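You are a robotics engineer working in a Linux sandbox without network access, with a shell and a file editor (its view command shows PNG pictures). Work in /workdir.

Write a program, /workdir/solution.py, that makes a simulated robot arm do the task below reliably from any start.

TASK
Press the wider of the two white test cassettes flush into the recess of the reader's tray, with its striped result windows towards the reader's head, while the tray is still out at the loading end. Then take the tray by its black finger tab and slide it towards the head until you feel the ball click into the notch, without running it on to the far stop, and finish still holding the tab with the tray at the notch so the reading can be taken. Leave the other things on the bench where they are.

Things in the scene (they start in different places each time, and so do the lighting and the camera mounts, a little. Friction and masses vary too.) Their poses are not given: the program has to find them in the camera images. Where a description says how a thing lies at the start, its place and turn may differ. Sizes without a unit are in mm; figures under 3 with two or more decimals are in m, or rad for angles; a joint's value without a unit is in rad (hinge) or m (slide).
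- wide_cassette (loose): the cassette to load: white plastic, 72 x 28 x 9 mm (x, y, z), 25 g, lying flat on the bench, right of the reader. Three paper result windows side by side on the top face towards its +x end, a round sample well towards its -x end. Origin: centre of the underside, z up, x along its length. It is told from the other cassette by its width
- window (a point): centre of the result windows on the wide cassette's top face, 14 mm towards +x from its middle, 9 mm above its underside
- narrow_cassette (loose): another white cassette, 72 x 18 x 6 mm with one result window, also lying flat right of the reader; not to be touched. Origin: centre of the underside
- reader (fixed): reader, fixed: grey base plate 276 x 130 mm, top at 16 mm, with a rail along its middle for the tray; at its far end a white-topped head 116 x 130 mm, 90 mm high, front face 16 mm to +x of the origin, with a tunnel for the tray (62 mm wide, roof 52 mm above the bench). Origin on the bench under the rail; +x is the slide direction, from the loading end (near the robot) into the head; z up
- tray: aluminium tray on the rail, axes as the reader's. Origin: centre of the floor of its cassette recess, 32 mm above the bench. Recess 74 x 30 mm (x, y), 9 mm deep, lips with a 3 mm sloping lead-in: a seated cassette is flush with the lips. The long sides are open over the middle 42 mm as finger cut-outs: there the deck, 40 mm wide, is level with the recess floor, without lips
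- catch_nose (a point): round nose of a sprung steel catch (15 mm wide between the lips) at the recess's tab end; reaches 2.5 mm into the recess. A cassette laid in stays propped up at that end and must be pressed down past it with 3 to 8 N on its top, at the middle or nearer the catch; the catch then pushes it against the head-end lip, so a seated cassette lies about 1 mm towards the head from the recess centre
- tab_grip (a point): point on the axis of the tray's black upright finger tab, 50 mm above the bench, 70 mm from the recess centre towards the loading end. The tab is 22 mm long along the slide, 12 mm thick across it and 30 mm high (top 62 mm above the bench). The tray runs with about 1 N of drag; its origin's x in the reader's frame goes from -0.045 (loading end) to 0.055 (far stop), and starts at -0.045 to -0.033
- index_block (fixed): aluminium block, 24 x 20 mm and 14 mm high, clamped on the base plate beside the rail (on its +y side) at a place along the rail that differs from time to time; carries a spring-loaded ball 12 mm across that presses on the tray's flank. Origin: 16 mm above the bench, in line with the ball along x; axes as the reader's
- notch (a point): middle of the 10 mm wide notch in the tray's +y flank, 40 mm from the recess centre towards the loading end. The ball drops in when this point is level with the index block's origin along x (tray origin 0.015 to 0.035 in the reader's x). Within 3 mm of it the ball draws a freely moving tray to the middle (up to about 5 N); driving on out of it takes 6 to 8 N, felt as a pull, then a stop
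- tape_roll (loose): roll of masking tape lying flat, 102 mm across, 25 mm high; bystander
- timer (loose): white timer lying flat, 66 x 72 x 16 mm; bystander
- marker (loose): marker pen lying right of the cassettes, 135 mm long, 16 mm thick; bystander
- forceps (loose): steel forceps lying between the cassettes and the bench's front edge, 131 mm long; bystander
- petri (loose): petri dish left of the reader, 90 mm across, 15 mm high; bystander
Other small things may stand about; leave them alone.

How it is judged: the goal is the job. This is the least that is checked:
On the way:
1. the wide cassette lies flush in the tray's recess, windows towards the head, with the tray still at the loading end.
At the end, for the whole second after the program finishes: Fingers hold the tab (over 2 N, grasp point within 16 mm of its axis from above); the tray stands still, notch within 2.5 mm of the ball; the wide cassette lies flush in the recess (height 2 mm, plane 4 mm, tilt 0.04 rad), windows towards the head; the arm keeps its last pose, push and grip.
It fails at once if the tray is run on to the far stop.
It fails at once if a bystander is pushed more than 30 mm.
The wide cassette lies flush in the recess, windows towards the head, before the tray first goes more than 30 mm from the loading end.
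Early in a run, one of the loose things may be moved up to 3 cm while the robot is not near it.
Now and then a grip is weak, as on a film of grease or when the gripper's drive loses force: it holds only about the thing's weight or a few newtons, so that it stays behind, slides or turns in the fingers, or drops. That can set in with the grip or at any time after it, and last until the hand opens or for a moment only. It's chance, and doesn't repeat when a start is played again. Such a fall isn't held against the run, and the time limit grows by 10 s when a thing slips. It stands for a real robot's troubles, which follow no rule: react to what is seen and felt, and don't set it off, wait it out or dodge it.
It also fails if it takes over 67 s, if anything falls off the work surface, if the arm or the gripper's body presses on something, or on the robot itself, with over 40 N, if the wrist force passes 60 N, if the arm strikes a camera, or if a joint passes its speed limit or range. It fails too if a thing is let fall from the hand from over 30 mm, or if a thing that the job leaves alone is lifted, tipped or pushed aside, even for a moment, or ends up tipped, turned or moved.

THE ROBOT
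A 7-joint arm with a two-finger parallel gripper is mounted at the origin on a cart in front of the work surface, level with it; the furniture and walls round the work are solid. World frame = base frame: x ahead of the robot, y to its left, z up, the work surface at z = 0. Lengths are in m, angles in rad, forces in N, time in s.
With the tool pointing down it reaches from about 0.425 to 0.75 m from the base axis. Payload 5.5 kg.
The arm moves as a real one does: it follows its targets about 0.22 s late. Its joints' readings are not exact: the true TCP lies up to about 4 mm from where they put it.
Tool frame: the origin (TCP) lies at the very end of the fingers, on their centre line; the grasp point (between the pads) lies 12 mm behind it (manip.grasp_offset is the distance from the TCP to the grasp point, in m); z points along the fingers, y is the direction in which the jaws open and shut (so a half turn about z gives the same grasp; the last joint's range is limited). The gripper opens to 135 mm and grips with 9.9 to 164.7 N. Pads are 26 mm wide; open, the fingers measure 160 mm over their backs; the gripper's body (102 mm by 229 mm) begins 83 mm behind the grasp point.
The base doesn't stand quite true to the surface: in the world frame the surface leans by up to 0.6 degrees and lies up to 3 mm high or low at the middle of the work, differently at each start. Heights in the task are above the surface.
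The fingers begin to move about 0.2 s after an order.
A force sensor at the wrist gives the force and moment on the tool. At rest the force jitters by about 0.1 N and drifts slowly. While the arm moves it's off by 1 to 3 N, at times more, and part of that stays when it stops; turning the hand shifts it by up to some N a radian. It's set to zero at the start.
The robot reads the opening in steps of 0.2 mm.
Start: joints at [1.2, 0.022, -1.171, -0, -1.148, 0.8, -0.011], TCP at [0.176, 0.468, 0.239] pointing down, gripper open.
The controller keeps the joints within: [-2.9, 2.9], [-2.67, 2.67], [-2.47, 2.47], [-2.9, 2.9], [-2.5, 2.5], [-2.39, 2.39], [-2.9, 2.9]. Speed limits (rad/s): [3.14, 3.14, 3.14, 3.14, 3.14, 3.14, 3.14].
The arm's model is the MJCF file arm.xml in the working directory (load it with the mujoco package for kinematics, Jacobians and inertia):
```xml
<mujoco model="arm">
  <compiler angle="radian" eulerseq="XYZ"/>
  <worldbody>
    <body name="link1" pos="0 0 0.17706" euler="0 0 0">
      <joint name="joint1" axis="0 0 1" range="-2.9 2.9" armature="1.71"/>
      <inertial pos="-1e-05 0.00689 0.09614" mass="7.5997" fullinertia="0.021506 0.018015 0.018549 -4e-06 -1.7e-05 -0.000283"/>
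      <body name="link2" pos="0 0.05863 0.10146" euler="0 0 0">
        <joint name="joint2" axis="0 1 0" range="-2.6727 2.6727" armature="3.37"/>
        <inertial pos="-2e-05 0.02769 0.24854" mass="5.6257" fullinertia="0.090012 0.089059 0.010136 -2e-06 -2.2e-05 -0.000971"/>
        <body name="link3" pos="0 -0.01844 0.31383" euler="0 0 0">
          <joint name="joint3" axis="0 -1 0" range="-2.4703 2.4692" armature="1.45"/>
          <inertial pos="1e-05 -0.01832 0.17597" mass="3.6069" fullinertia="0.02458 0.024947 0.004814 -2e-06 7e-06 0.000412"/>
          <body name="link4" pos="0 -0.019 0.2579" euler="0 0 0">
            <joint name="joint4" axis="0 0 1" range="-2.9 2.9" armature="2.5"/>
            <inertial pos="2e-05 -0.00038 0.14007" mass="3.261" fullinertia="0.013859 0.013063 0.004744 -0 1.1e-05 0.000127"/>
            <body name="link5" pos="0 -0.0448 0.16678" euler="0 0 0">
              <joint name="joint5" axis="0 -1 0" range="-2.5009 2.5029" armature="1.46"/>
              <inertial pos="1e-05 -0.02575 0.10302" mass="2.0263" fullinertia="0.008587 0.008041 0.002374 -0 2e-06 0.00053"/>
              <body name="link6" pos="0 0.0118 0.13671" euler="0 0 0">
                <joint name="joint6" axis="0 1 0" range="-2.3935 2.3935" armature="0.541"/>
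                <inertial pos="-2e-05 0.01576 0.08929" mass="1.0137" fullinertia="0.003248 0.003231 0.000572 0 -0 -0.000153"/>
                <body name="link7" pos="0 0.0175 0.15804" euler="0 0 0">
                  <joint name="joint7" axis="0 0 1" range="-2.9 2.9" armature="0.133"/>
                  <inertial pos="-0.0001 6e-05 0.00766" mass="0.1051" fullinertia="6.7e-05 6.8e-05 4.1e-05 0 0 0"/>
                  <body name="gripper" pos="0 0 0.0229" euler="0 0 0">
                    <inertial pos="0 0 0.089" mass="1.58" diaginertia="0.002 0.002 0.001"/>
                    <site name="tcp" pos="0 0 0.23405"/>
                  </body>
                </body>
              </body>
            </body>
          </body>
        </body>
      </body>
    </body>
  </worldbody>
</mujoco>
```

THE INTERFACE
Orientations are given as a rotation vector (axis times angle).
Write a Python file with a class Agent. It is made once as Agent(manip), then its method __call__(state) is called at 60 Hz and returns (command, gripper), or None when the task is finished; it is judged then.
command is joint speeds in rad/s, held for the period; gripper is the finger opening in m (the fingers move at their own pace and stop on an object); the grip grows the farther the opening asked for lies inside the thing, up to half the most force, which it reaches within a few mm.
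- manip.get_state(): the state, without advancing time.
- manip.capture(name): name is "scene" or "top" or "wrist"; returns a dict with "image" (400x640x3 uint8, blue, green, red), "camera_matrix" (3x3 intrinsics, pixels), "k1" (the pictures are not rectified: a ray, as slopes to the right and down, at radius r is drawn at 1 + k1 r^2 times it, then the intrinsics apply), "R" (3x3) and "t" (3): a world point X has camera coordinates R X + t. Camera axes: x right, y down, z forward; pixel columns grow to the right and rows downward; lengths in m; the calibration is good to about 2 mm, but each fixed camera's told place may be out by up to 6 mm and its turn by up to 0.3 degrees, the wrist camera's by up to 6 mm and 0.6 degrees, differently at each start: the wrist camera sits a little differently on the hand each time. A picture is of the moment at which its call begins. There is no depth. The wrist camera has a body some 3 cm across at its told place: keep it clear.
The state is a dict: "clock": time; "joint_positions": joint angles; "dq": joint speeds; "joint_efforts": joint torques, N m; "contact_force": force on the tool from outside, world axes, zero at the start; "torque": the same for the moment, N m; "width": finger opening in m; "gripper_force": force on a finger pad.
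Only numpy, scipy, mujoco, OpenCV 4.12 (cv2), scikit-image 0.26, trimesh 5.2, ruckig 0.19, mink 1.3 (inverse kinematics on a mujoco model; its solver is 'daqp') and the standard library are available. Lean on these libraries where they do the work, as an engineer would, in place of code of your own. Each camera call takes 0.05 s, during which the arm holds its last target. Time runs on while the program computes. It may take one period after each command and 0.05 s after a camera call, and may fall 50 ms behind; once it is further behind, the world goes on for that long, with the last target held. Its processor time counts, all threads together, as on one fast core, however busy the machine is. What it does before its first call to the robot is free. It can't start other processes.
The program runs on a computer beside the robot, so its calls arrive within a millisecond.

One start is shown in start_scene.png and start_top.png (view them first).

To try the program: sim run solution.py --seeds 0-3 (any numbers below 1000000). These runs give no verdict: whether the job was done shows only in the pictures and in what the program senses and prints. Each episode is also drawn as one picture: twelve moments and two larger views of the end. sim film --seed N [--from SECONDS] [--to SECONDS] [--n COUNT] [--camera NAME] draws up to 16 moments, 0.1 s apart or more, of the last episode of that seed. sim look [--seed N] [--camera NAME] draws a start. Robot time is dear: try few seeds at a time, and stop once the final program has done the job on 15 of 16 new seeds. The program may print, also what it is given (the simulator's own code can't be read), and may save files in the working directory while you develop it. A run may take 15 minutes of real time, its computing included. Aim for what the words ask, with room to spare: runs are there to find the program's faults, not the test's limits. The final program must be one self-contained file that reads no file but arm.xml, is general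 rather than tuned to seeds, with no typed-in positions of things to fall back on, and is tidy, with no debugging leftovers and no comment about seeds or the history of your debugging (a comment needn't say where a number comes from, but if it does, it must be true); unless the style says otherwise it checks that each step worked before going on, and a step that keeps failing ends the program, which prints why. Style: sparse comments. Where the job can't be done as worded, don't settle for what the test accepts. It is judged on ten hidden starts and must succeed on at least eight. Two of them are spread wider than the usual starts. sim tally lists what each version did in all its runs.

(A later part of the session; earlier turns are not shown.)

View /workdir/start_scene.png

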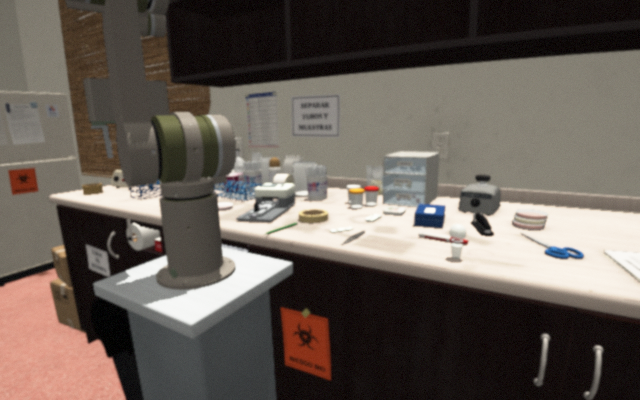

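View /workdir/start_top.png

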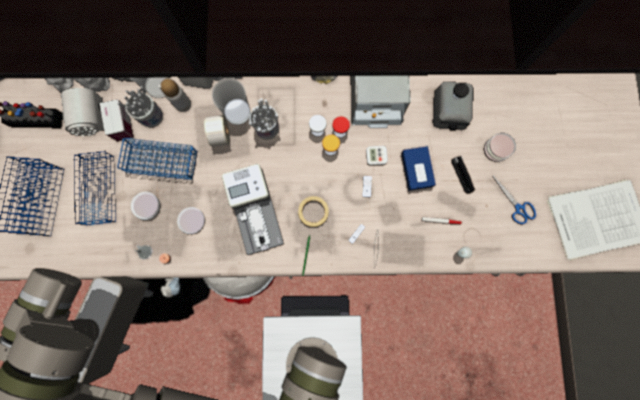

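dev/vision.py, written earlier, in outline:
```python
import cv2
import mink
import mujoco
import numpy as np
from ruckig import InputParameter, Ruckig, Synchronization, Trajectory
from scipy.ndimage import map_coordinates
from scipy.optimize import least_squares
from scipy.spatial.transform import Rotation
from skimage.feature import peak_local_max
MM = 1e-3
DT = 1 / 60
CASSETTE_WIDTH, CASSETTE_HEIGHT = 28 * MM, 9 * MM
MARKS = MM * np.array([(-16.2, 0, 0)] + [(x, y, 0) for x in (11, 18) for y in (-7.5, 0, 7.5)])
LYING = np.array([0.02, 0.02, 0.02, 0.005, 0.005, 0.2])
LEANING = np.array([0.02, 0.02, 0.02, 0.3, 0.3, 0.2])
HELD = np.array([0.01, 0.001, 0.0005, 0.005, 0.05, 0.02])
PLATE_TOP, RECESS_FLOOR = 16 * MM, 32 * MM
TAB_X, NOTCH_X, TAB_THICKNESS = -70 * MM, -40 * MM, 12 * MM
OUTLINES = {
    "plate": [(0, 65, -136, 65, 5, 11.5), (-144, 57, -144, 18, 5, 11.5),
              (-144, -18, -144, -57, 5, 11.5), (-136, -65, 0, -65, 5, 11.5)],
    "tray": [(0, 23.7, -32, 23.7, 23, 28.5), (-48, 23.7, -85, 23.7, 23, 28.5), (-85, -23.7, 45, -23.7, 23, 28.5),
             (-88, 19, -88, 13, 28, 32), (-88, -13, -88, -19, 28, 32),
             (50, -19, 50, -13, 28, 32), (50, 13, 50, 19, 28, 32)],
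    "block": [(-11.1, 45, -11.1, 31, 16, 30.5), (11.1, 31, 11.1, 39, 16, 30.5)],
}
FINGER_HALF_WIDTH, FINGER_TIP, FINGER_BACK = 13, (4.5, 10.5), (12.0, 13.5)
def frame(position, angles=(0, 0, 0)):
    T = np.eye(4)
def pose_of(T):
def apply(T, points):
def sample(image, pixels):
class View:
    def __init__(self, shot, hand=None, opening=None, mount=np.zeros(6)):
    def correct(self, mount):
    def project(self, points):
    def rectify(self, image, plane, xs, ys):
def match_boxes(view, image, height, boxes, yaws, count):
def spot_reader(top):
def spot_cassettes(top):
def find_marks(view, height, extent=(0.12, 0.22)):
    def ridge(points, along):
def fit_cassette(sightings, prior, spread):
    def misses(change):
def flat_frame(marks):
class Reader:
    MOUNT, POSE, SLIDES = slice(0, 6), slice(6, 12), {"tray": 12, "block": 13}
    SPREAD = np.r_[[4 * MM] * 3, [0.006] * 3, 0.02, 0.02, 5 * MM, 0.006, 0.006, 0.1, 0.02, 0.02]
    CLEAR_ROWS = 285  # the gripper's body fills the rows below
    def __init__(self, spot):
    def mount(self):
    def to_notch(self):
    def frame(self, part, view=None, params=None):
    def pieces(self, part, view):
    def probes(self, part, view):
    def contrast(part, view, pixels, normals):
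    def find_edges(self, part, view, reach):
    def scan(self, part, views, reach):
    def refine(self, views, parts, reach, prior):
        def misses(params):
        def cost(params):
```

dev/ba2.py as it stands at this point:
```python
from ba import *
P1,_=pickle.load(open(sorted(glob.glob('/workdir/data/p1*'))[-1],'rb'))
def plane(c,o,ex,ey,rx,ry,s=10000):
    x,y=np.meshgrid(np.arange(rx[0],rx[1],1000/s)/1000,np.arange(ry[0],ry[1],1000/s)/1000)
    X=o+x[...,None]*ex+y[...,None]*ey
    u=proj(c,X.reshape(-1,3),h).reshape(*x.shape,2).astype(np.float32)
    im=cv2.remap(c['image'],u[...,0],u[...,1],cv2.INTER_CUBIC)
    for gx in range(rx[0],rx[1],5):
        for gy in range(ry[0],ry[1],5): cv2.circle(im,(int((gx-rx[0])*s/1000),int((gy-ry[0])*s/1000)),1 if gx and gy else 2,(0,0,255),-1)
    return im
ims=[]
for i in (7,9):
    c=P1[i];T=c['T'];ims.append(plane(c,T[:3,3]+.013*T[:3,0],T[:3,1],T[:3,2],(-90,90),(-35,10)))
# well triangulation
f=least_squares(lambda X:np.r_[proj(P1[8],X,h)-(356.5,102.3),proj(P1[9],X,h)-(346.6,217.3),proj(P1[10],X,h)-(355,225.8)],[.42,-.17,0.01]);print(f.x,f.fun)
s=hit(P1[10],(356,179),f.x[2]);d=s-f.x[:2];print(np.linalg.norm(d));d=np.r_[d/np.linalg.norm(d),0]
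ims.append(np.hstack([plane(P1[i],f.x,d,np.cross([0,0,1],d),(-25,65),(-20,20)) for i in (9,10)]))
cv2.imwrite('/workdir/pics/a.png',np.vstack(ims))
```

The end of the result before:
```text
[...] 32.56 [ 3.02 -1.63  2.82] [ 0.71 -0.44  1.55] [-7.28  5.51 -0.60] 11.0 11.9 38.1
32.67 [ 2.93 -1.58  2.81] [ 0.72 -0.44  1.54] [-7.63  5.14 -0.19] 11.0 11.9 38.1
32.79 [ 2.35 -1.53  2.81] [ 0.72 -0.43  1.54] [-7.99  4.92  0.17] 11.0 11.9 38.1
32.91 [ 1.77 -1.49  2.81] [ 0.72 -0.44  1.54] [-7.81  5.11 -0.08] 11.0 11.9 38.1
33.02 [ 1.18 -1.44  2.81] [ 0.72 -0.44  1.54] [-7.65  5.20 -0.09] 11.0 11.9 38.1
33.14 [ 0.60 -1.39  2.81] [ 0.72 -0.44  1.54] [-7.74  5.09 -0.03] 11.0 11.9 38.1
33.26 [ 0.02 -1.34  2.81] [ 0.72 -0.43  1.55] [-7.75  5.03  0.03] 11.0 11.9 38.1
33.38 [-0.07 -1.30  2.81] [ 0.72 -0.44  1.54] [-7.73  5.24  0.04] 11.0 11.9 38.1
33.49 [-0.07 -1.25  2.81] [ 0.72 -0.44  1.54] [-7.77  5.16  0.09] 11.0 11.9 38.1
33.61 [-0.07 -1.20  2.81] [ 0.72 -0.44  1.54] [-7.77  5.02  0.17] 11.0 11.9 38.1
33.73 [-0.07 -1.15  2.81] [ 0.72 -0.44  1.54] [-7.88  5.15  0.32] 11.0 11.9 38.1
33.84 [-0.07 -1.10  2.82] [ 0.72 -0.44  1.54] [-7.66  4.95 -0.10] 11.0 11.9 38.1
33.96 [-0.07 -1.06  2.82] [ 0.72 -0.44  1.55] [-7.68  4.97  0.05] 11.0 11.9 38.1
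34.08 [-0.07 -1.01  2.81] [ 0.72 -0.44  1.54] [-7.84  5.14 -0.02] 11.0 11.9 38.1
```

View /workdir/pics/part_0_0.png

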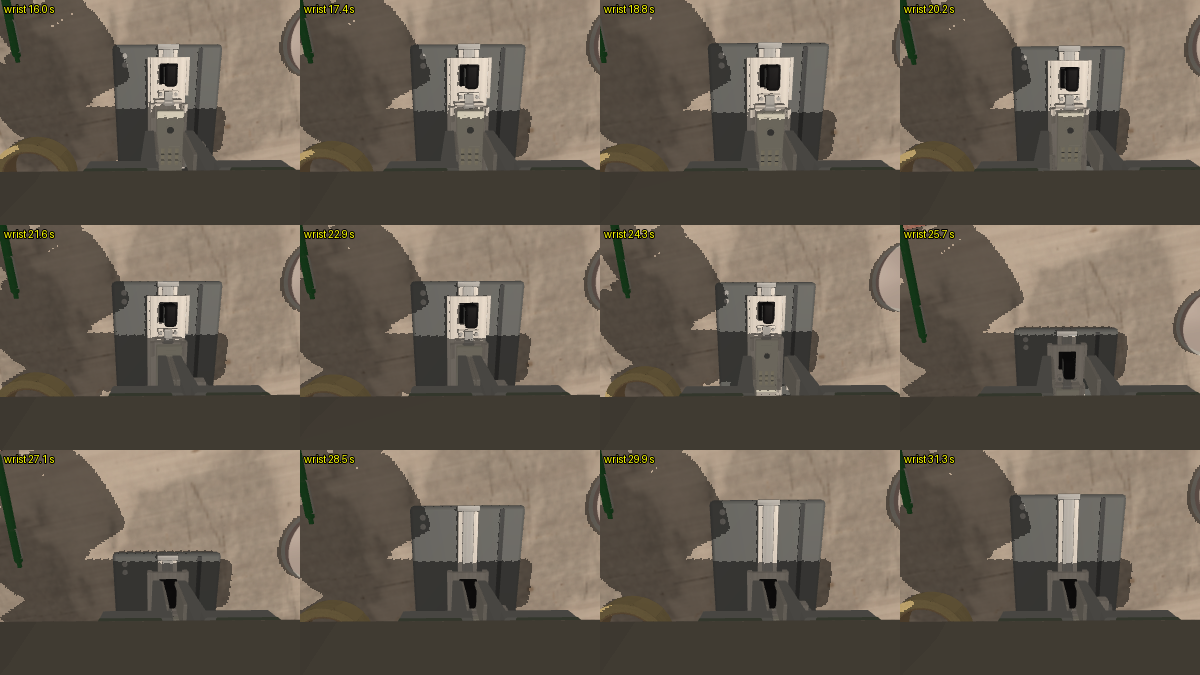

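```bash
cd /workdir; for s in $(seq 3 22); do sim look --seed $s --camera top; done | awk '{print $2}' > /tmp/l; python - <<'E'
import cv2,numpy as np
im=[cv2.putText(cv2.resize(cv2.imread(f.strip())[105:285,190:500],None,fx=1.6,fy=1.6,interpolation=cv2.INTER_CUBIC),str(i+3),(5,280),0,.8,(255,0,0),2) for i,f in enumerate(open('/tmp/l'))]
cv2.imwrite('pics/a.png',np.vstack([np.hstack(im[i:i+4]) for i in range(0,20,4)]))
E
```

View /workdir/pics/a.png

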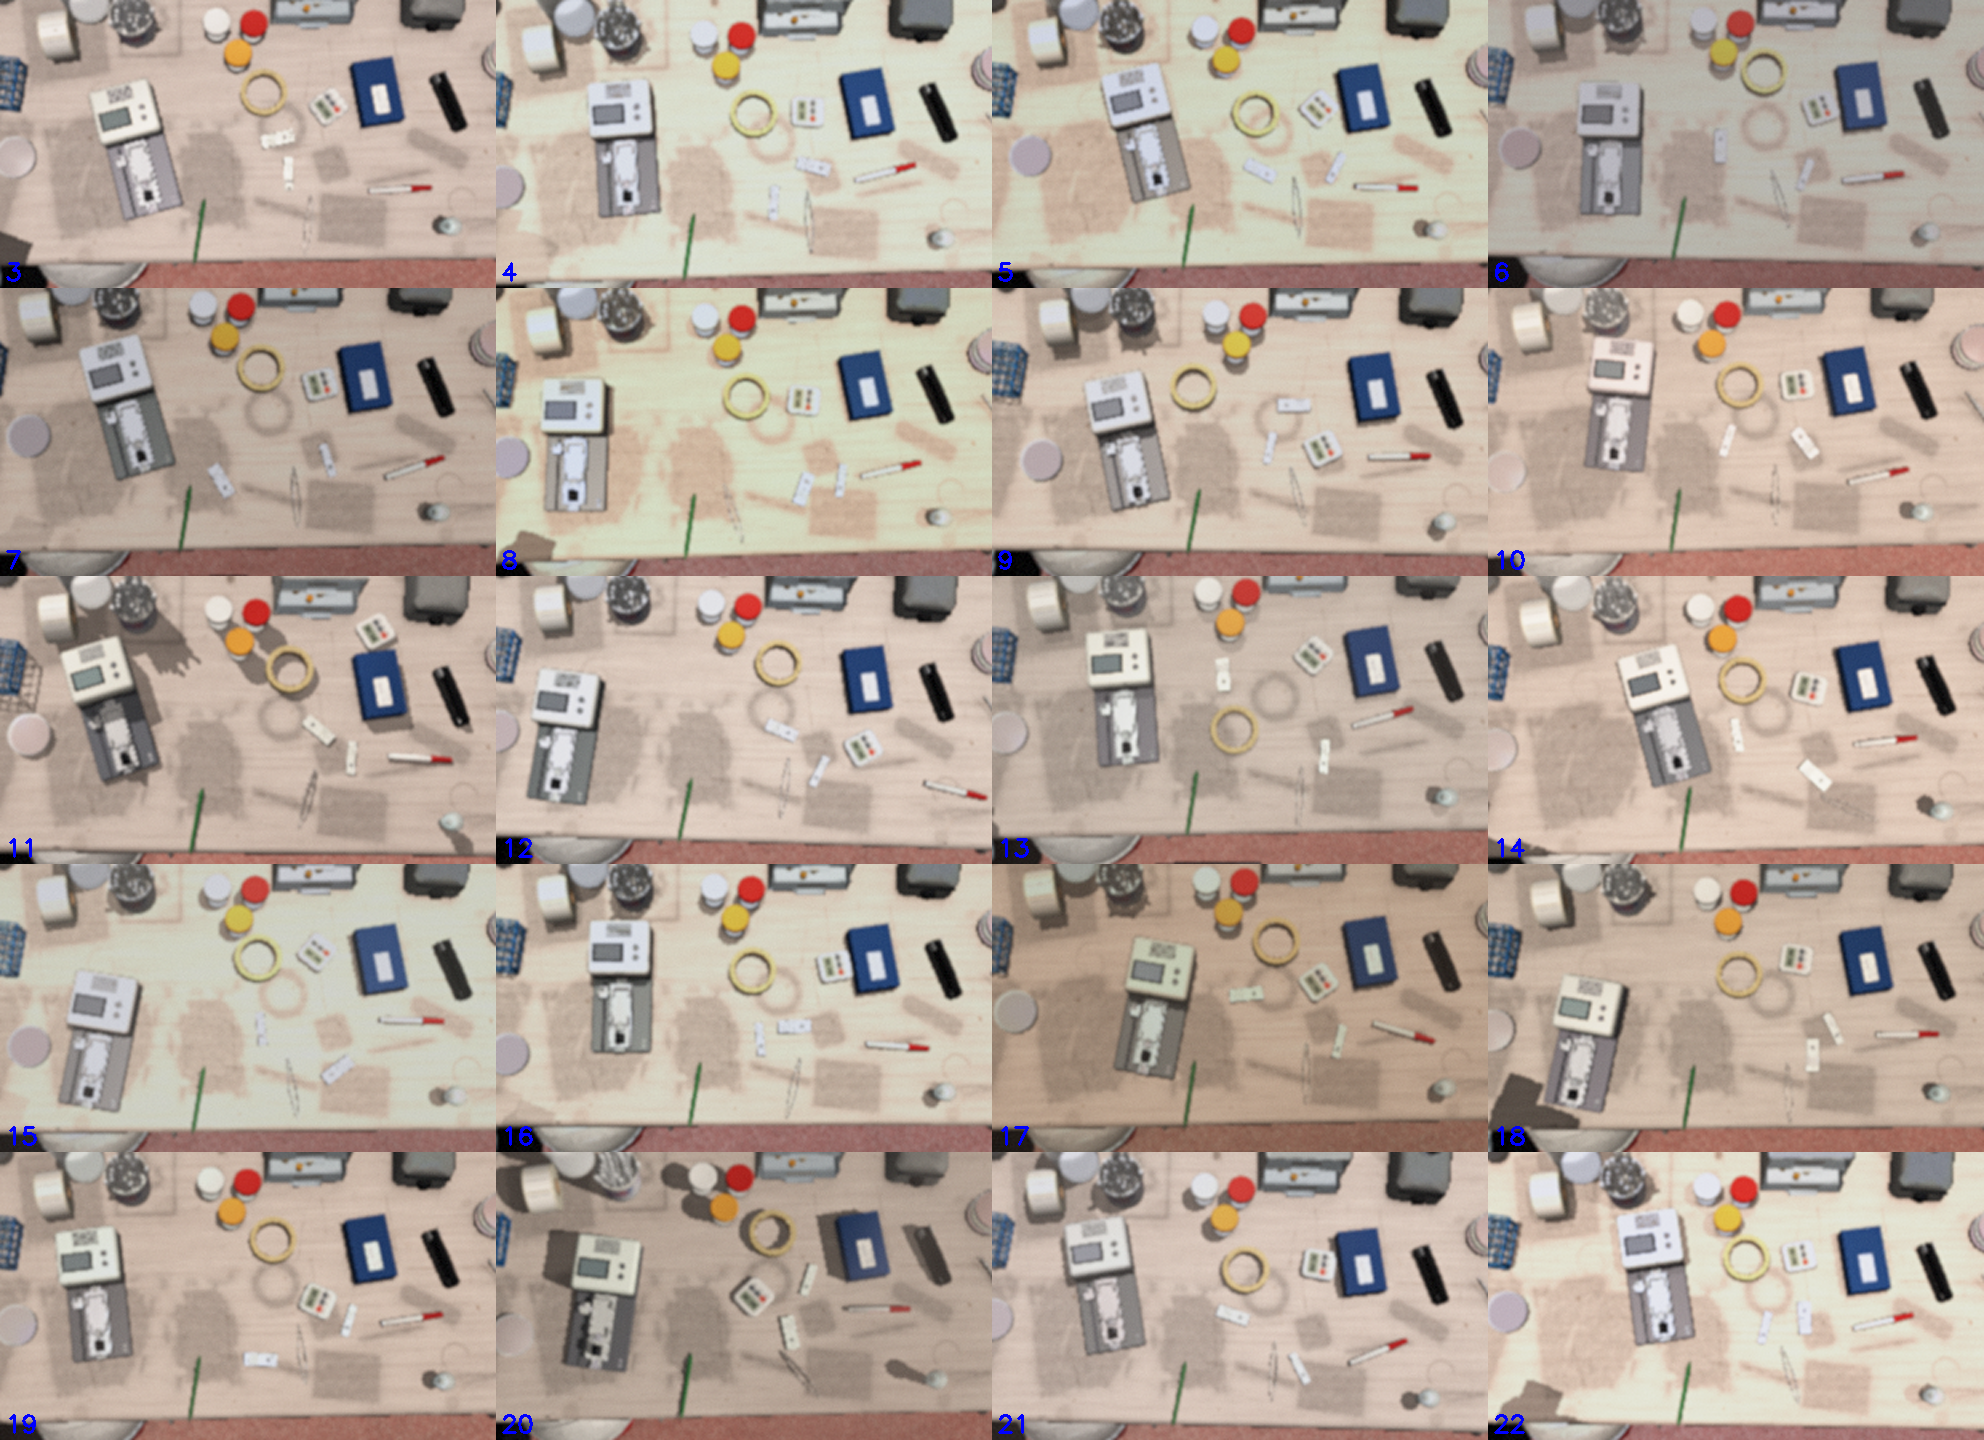

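```bash
cd /workdir/dev; cat > t2.py <<'E'
from vision import *
import pickle,glob
np.set_printoptions(precision=2,suppress=True,linewidth=170)
P1,_=pickle.load(open(sorted(glob.glob('/workdir/data/p1*'))[-1],'rb'))
ims=[]
def tint(im):
    f=im.astype(np.float32)+2;return cv2.GaussianBlur(np.log(f[...,0]/f[...,2]),(0,0),.8)
show=lambda t:cv2.cvtColor(np.clip(100+(t-np.median(t))*500,0,255).astype(np.uint8),cv2.COLOR_GRAY2BGR)
for i,f in enumerate(open('/tmp/l')):
    c=dict(P1[0]);c['image']=cv2.imread(f.strip());v=View(c);v.tint=tint(c['image'])
    im=cv2.resize(show(v.tint[105:285,190:500]),None,fx=1.6,fy=1.6)
    U=lambda p:tuple(np.int32((v.project(p)-(190,105))*1.6))
    for k,p in enumerate(spot_cassettes(v)): cv2.putText(im,str(k),U(p),0,.6,(0,0,255),2)
    for r in spot_reader(v): cv2.line(im,U(np.r_[r[:2],.016]),U(np.r_[r[0]-.144*np.cos(r[2]),r[1]-.144*np.sin(r[2]),.016]),(0,255,0),1)
    ims.append(im)
ims+=[cv2.resize(show(tint(P1[i]['image'])),(496,288)) for i in (3,7,8,10)]
cv2.imwrite('../pics/a.png',np.vstack([np.hstack(ims[i:i+4]) for i in range(0,24,4)]))
E
python t2.py; cd ..; sim look --seed 8 --camera wrist; sim look --seed 17 --camera wrist
```

View /workdir/pics/a.png

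```text
picture: /workdir/pics/look_25.png
picture: /workdir/pics/look_26.png
```

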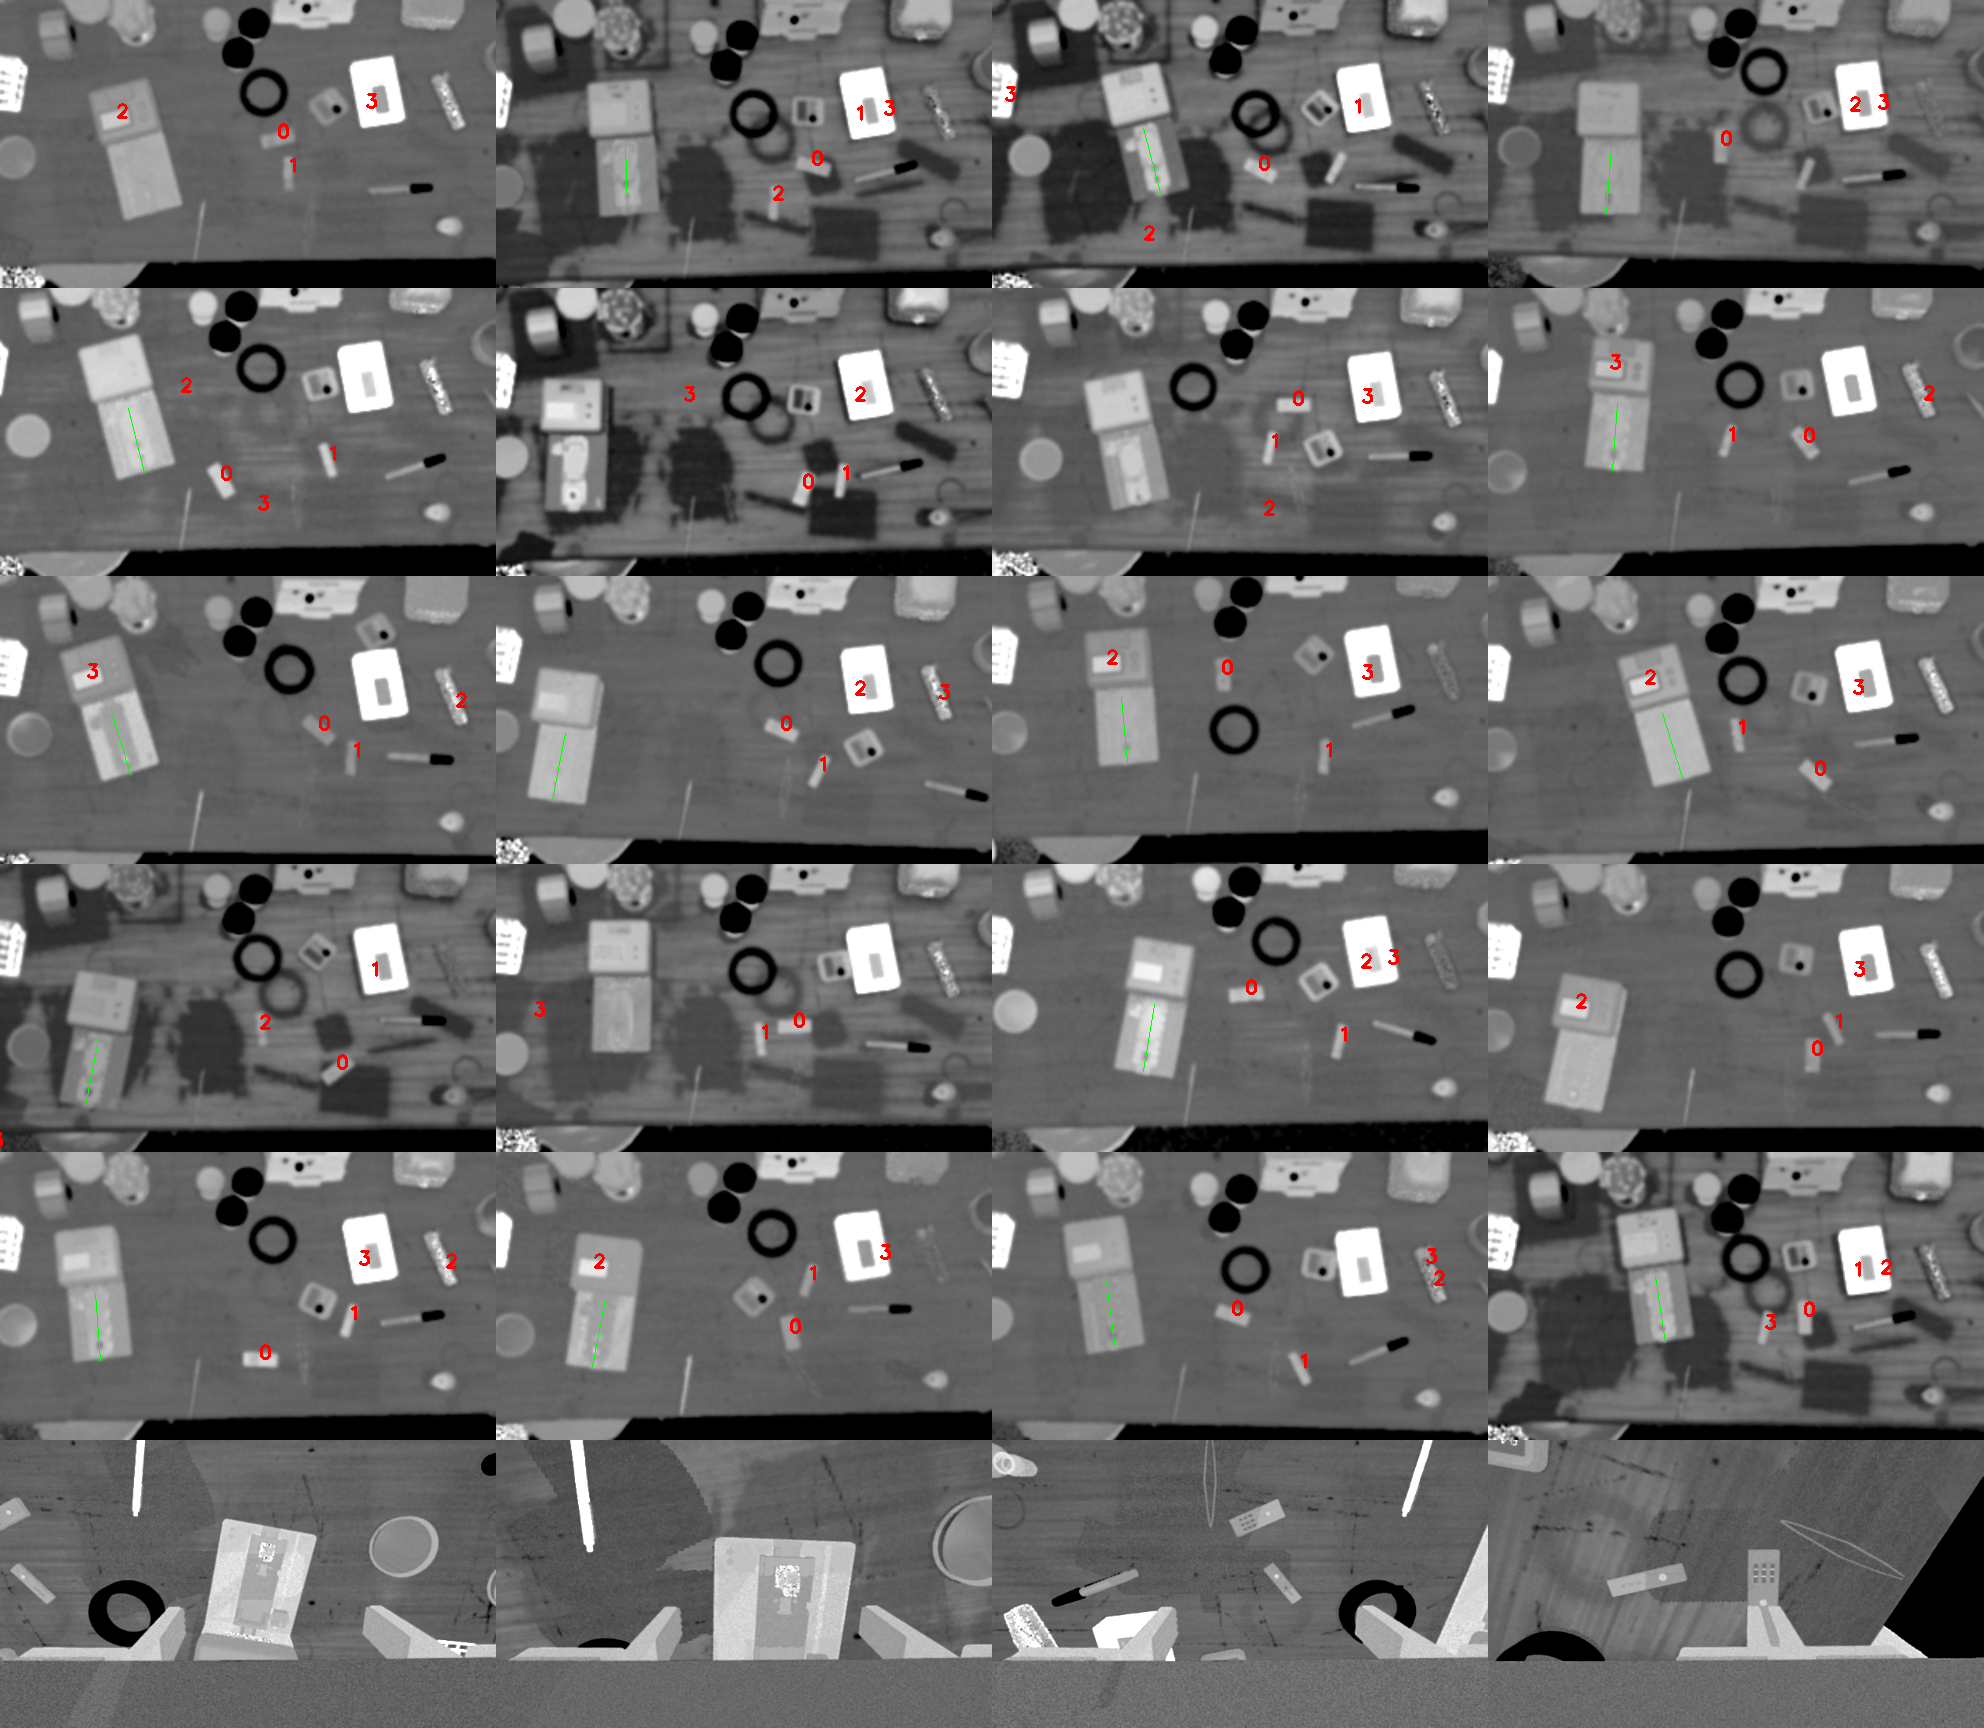

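```bash
cd /workdir; for s in 15 22 5 20; do sim look --seed $s --camera wrist; done; cd dev; cat > t3.py <<'E'
from vision import *
import pickle,glob
P1,_=pickle.load(open(sorted(glob.glob('/workdir/data/p1*'))[-1],'rb'))
F=[f.strip() for f in open('/tmp/l')]
for i in (0,5,13,15):
    c=dict(P1[0]);c['image']=cv2.imread(F[i]);print(spot_reader(View(c)))
rows=[]
show=lambda t,k:cv2.cvtColor(np.clip(160+cv2.GaussianBlur(t,(0,0),.8)*k,0,255).astype(np.uint8),cv2.COLOR_GRAY2BGR)
for i in range(25,31):
    im=cv2.imread('../pics/look_%d.png'%i)[:310,:330];l=np.log(im.astype(np.float32)+2)
    rows.append(np.vstack([im,show(l[...,0]-l[...,2],450),show(l[...,0]-l[...,1],800)]))
cv2.imwrite('../pics/a.png',np.hstack(rows))
E
python t3.py
```

View /workdir/pics/a.png

```text
picture: /workdir/pics/look_27.png
picture: /workdir/pics/look_28.png
picture: /workdir/pics/look_29.png
picture: /workdir/pics/look_30.png
[array([0.307     , 0.481     , 0.41887902])]
[array([0.28 , 0.478, 0.   ])]
[array([0.307, 0.46 , 0.   ])]
[array([0.301     , 0.46      , 0.15707963])]
```

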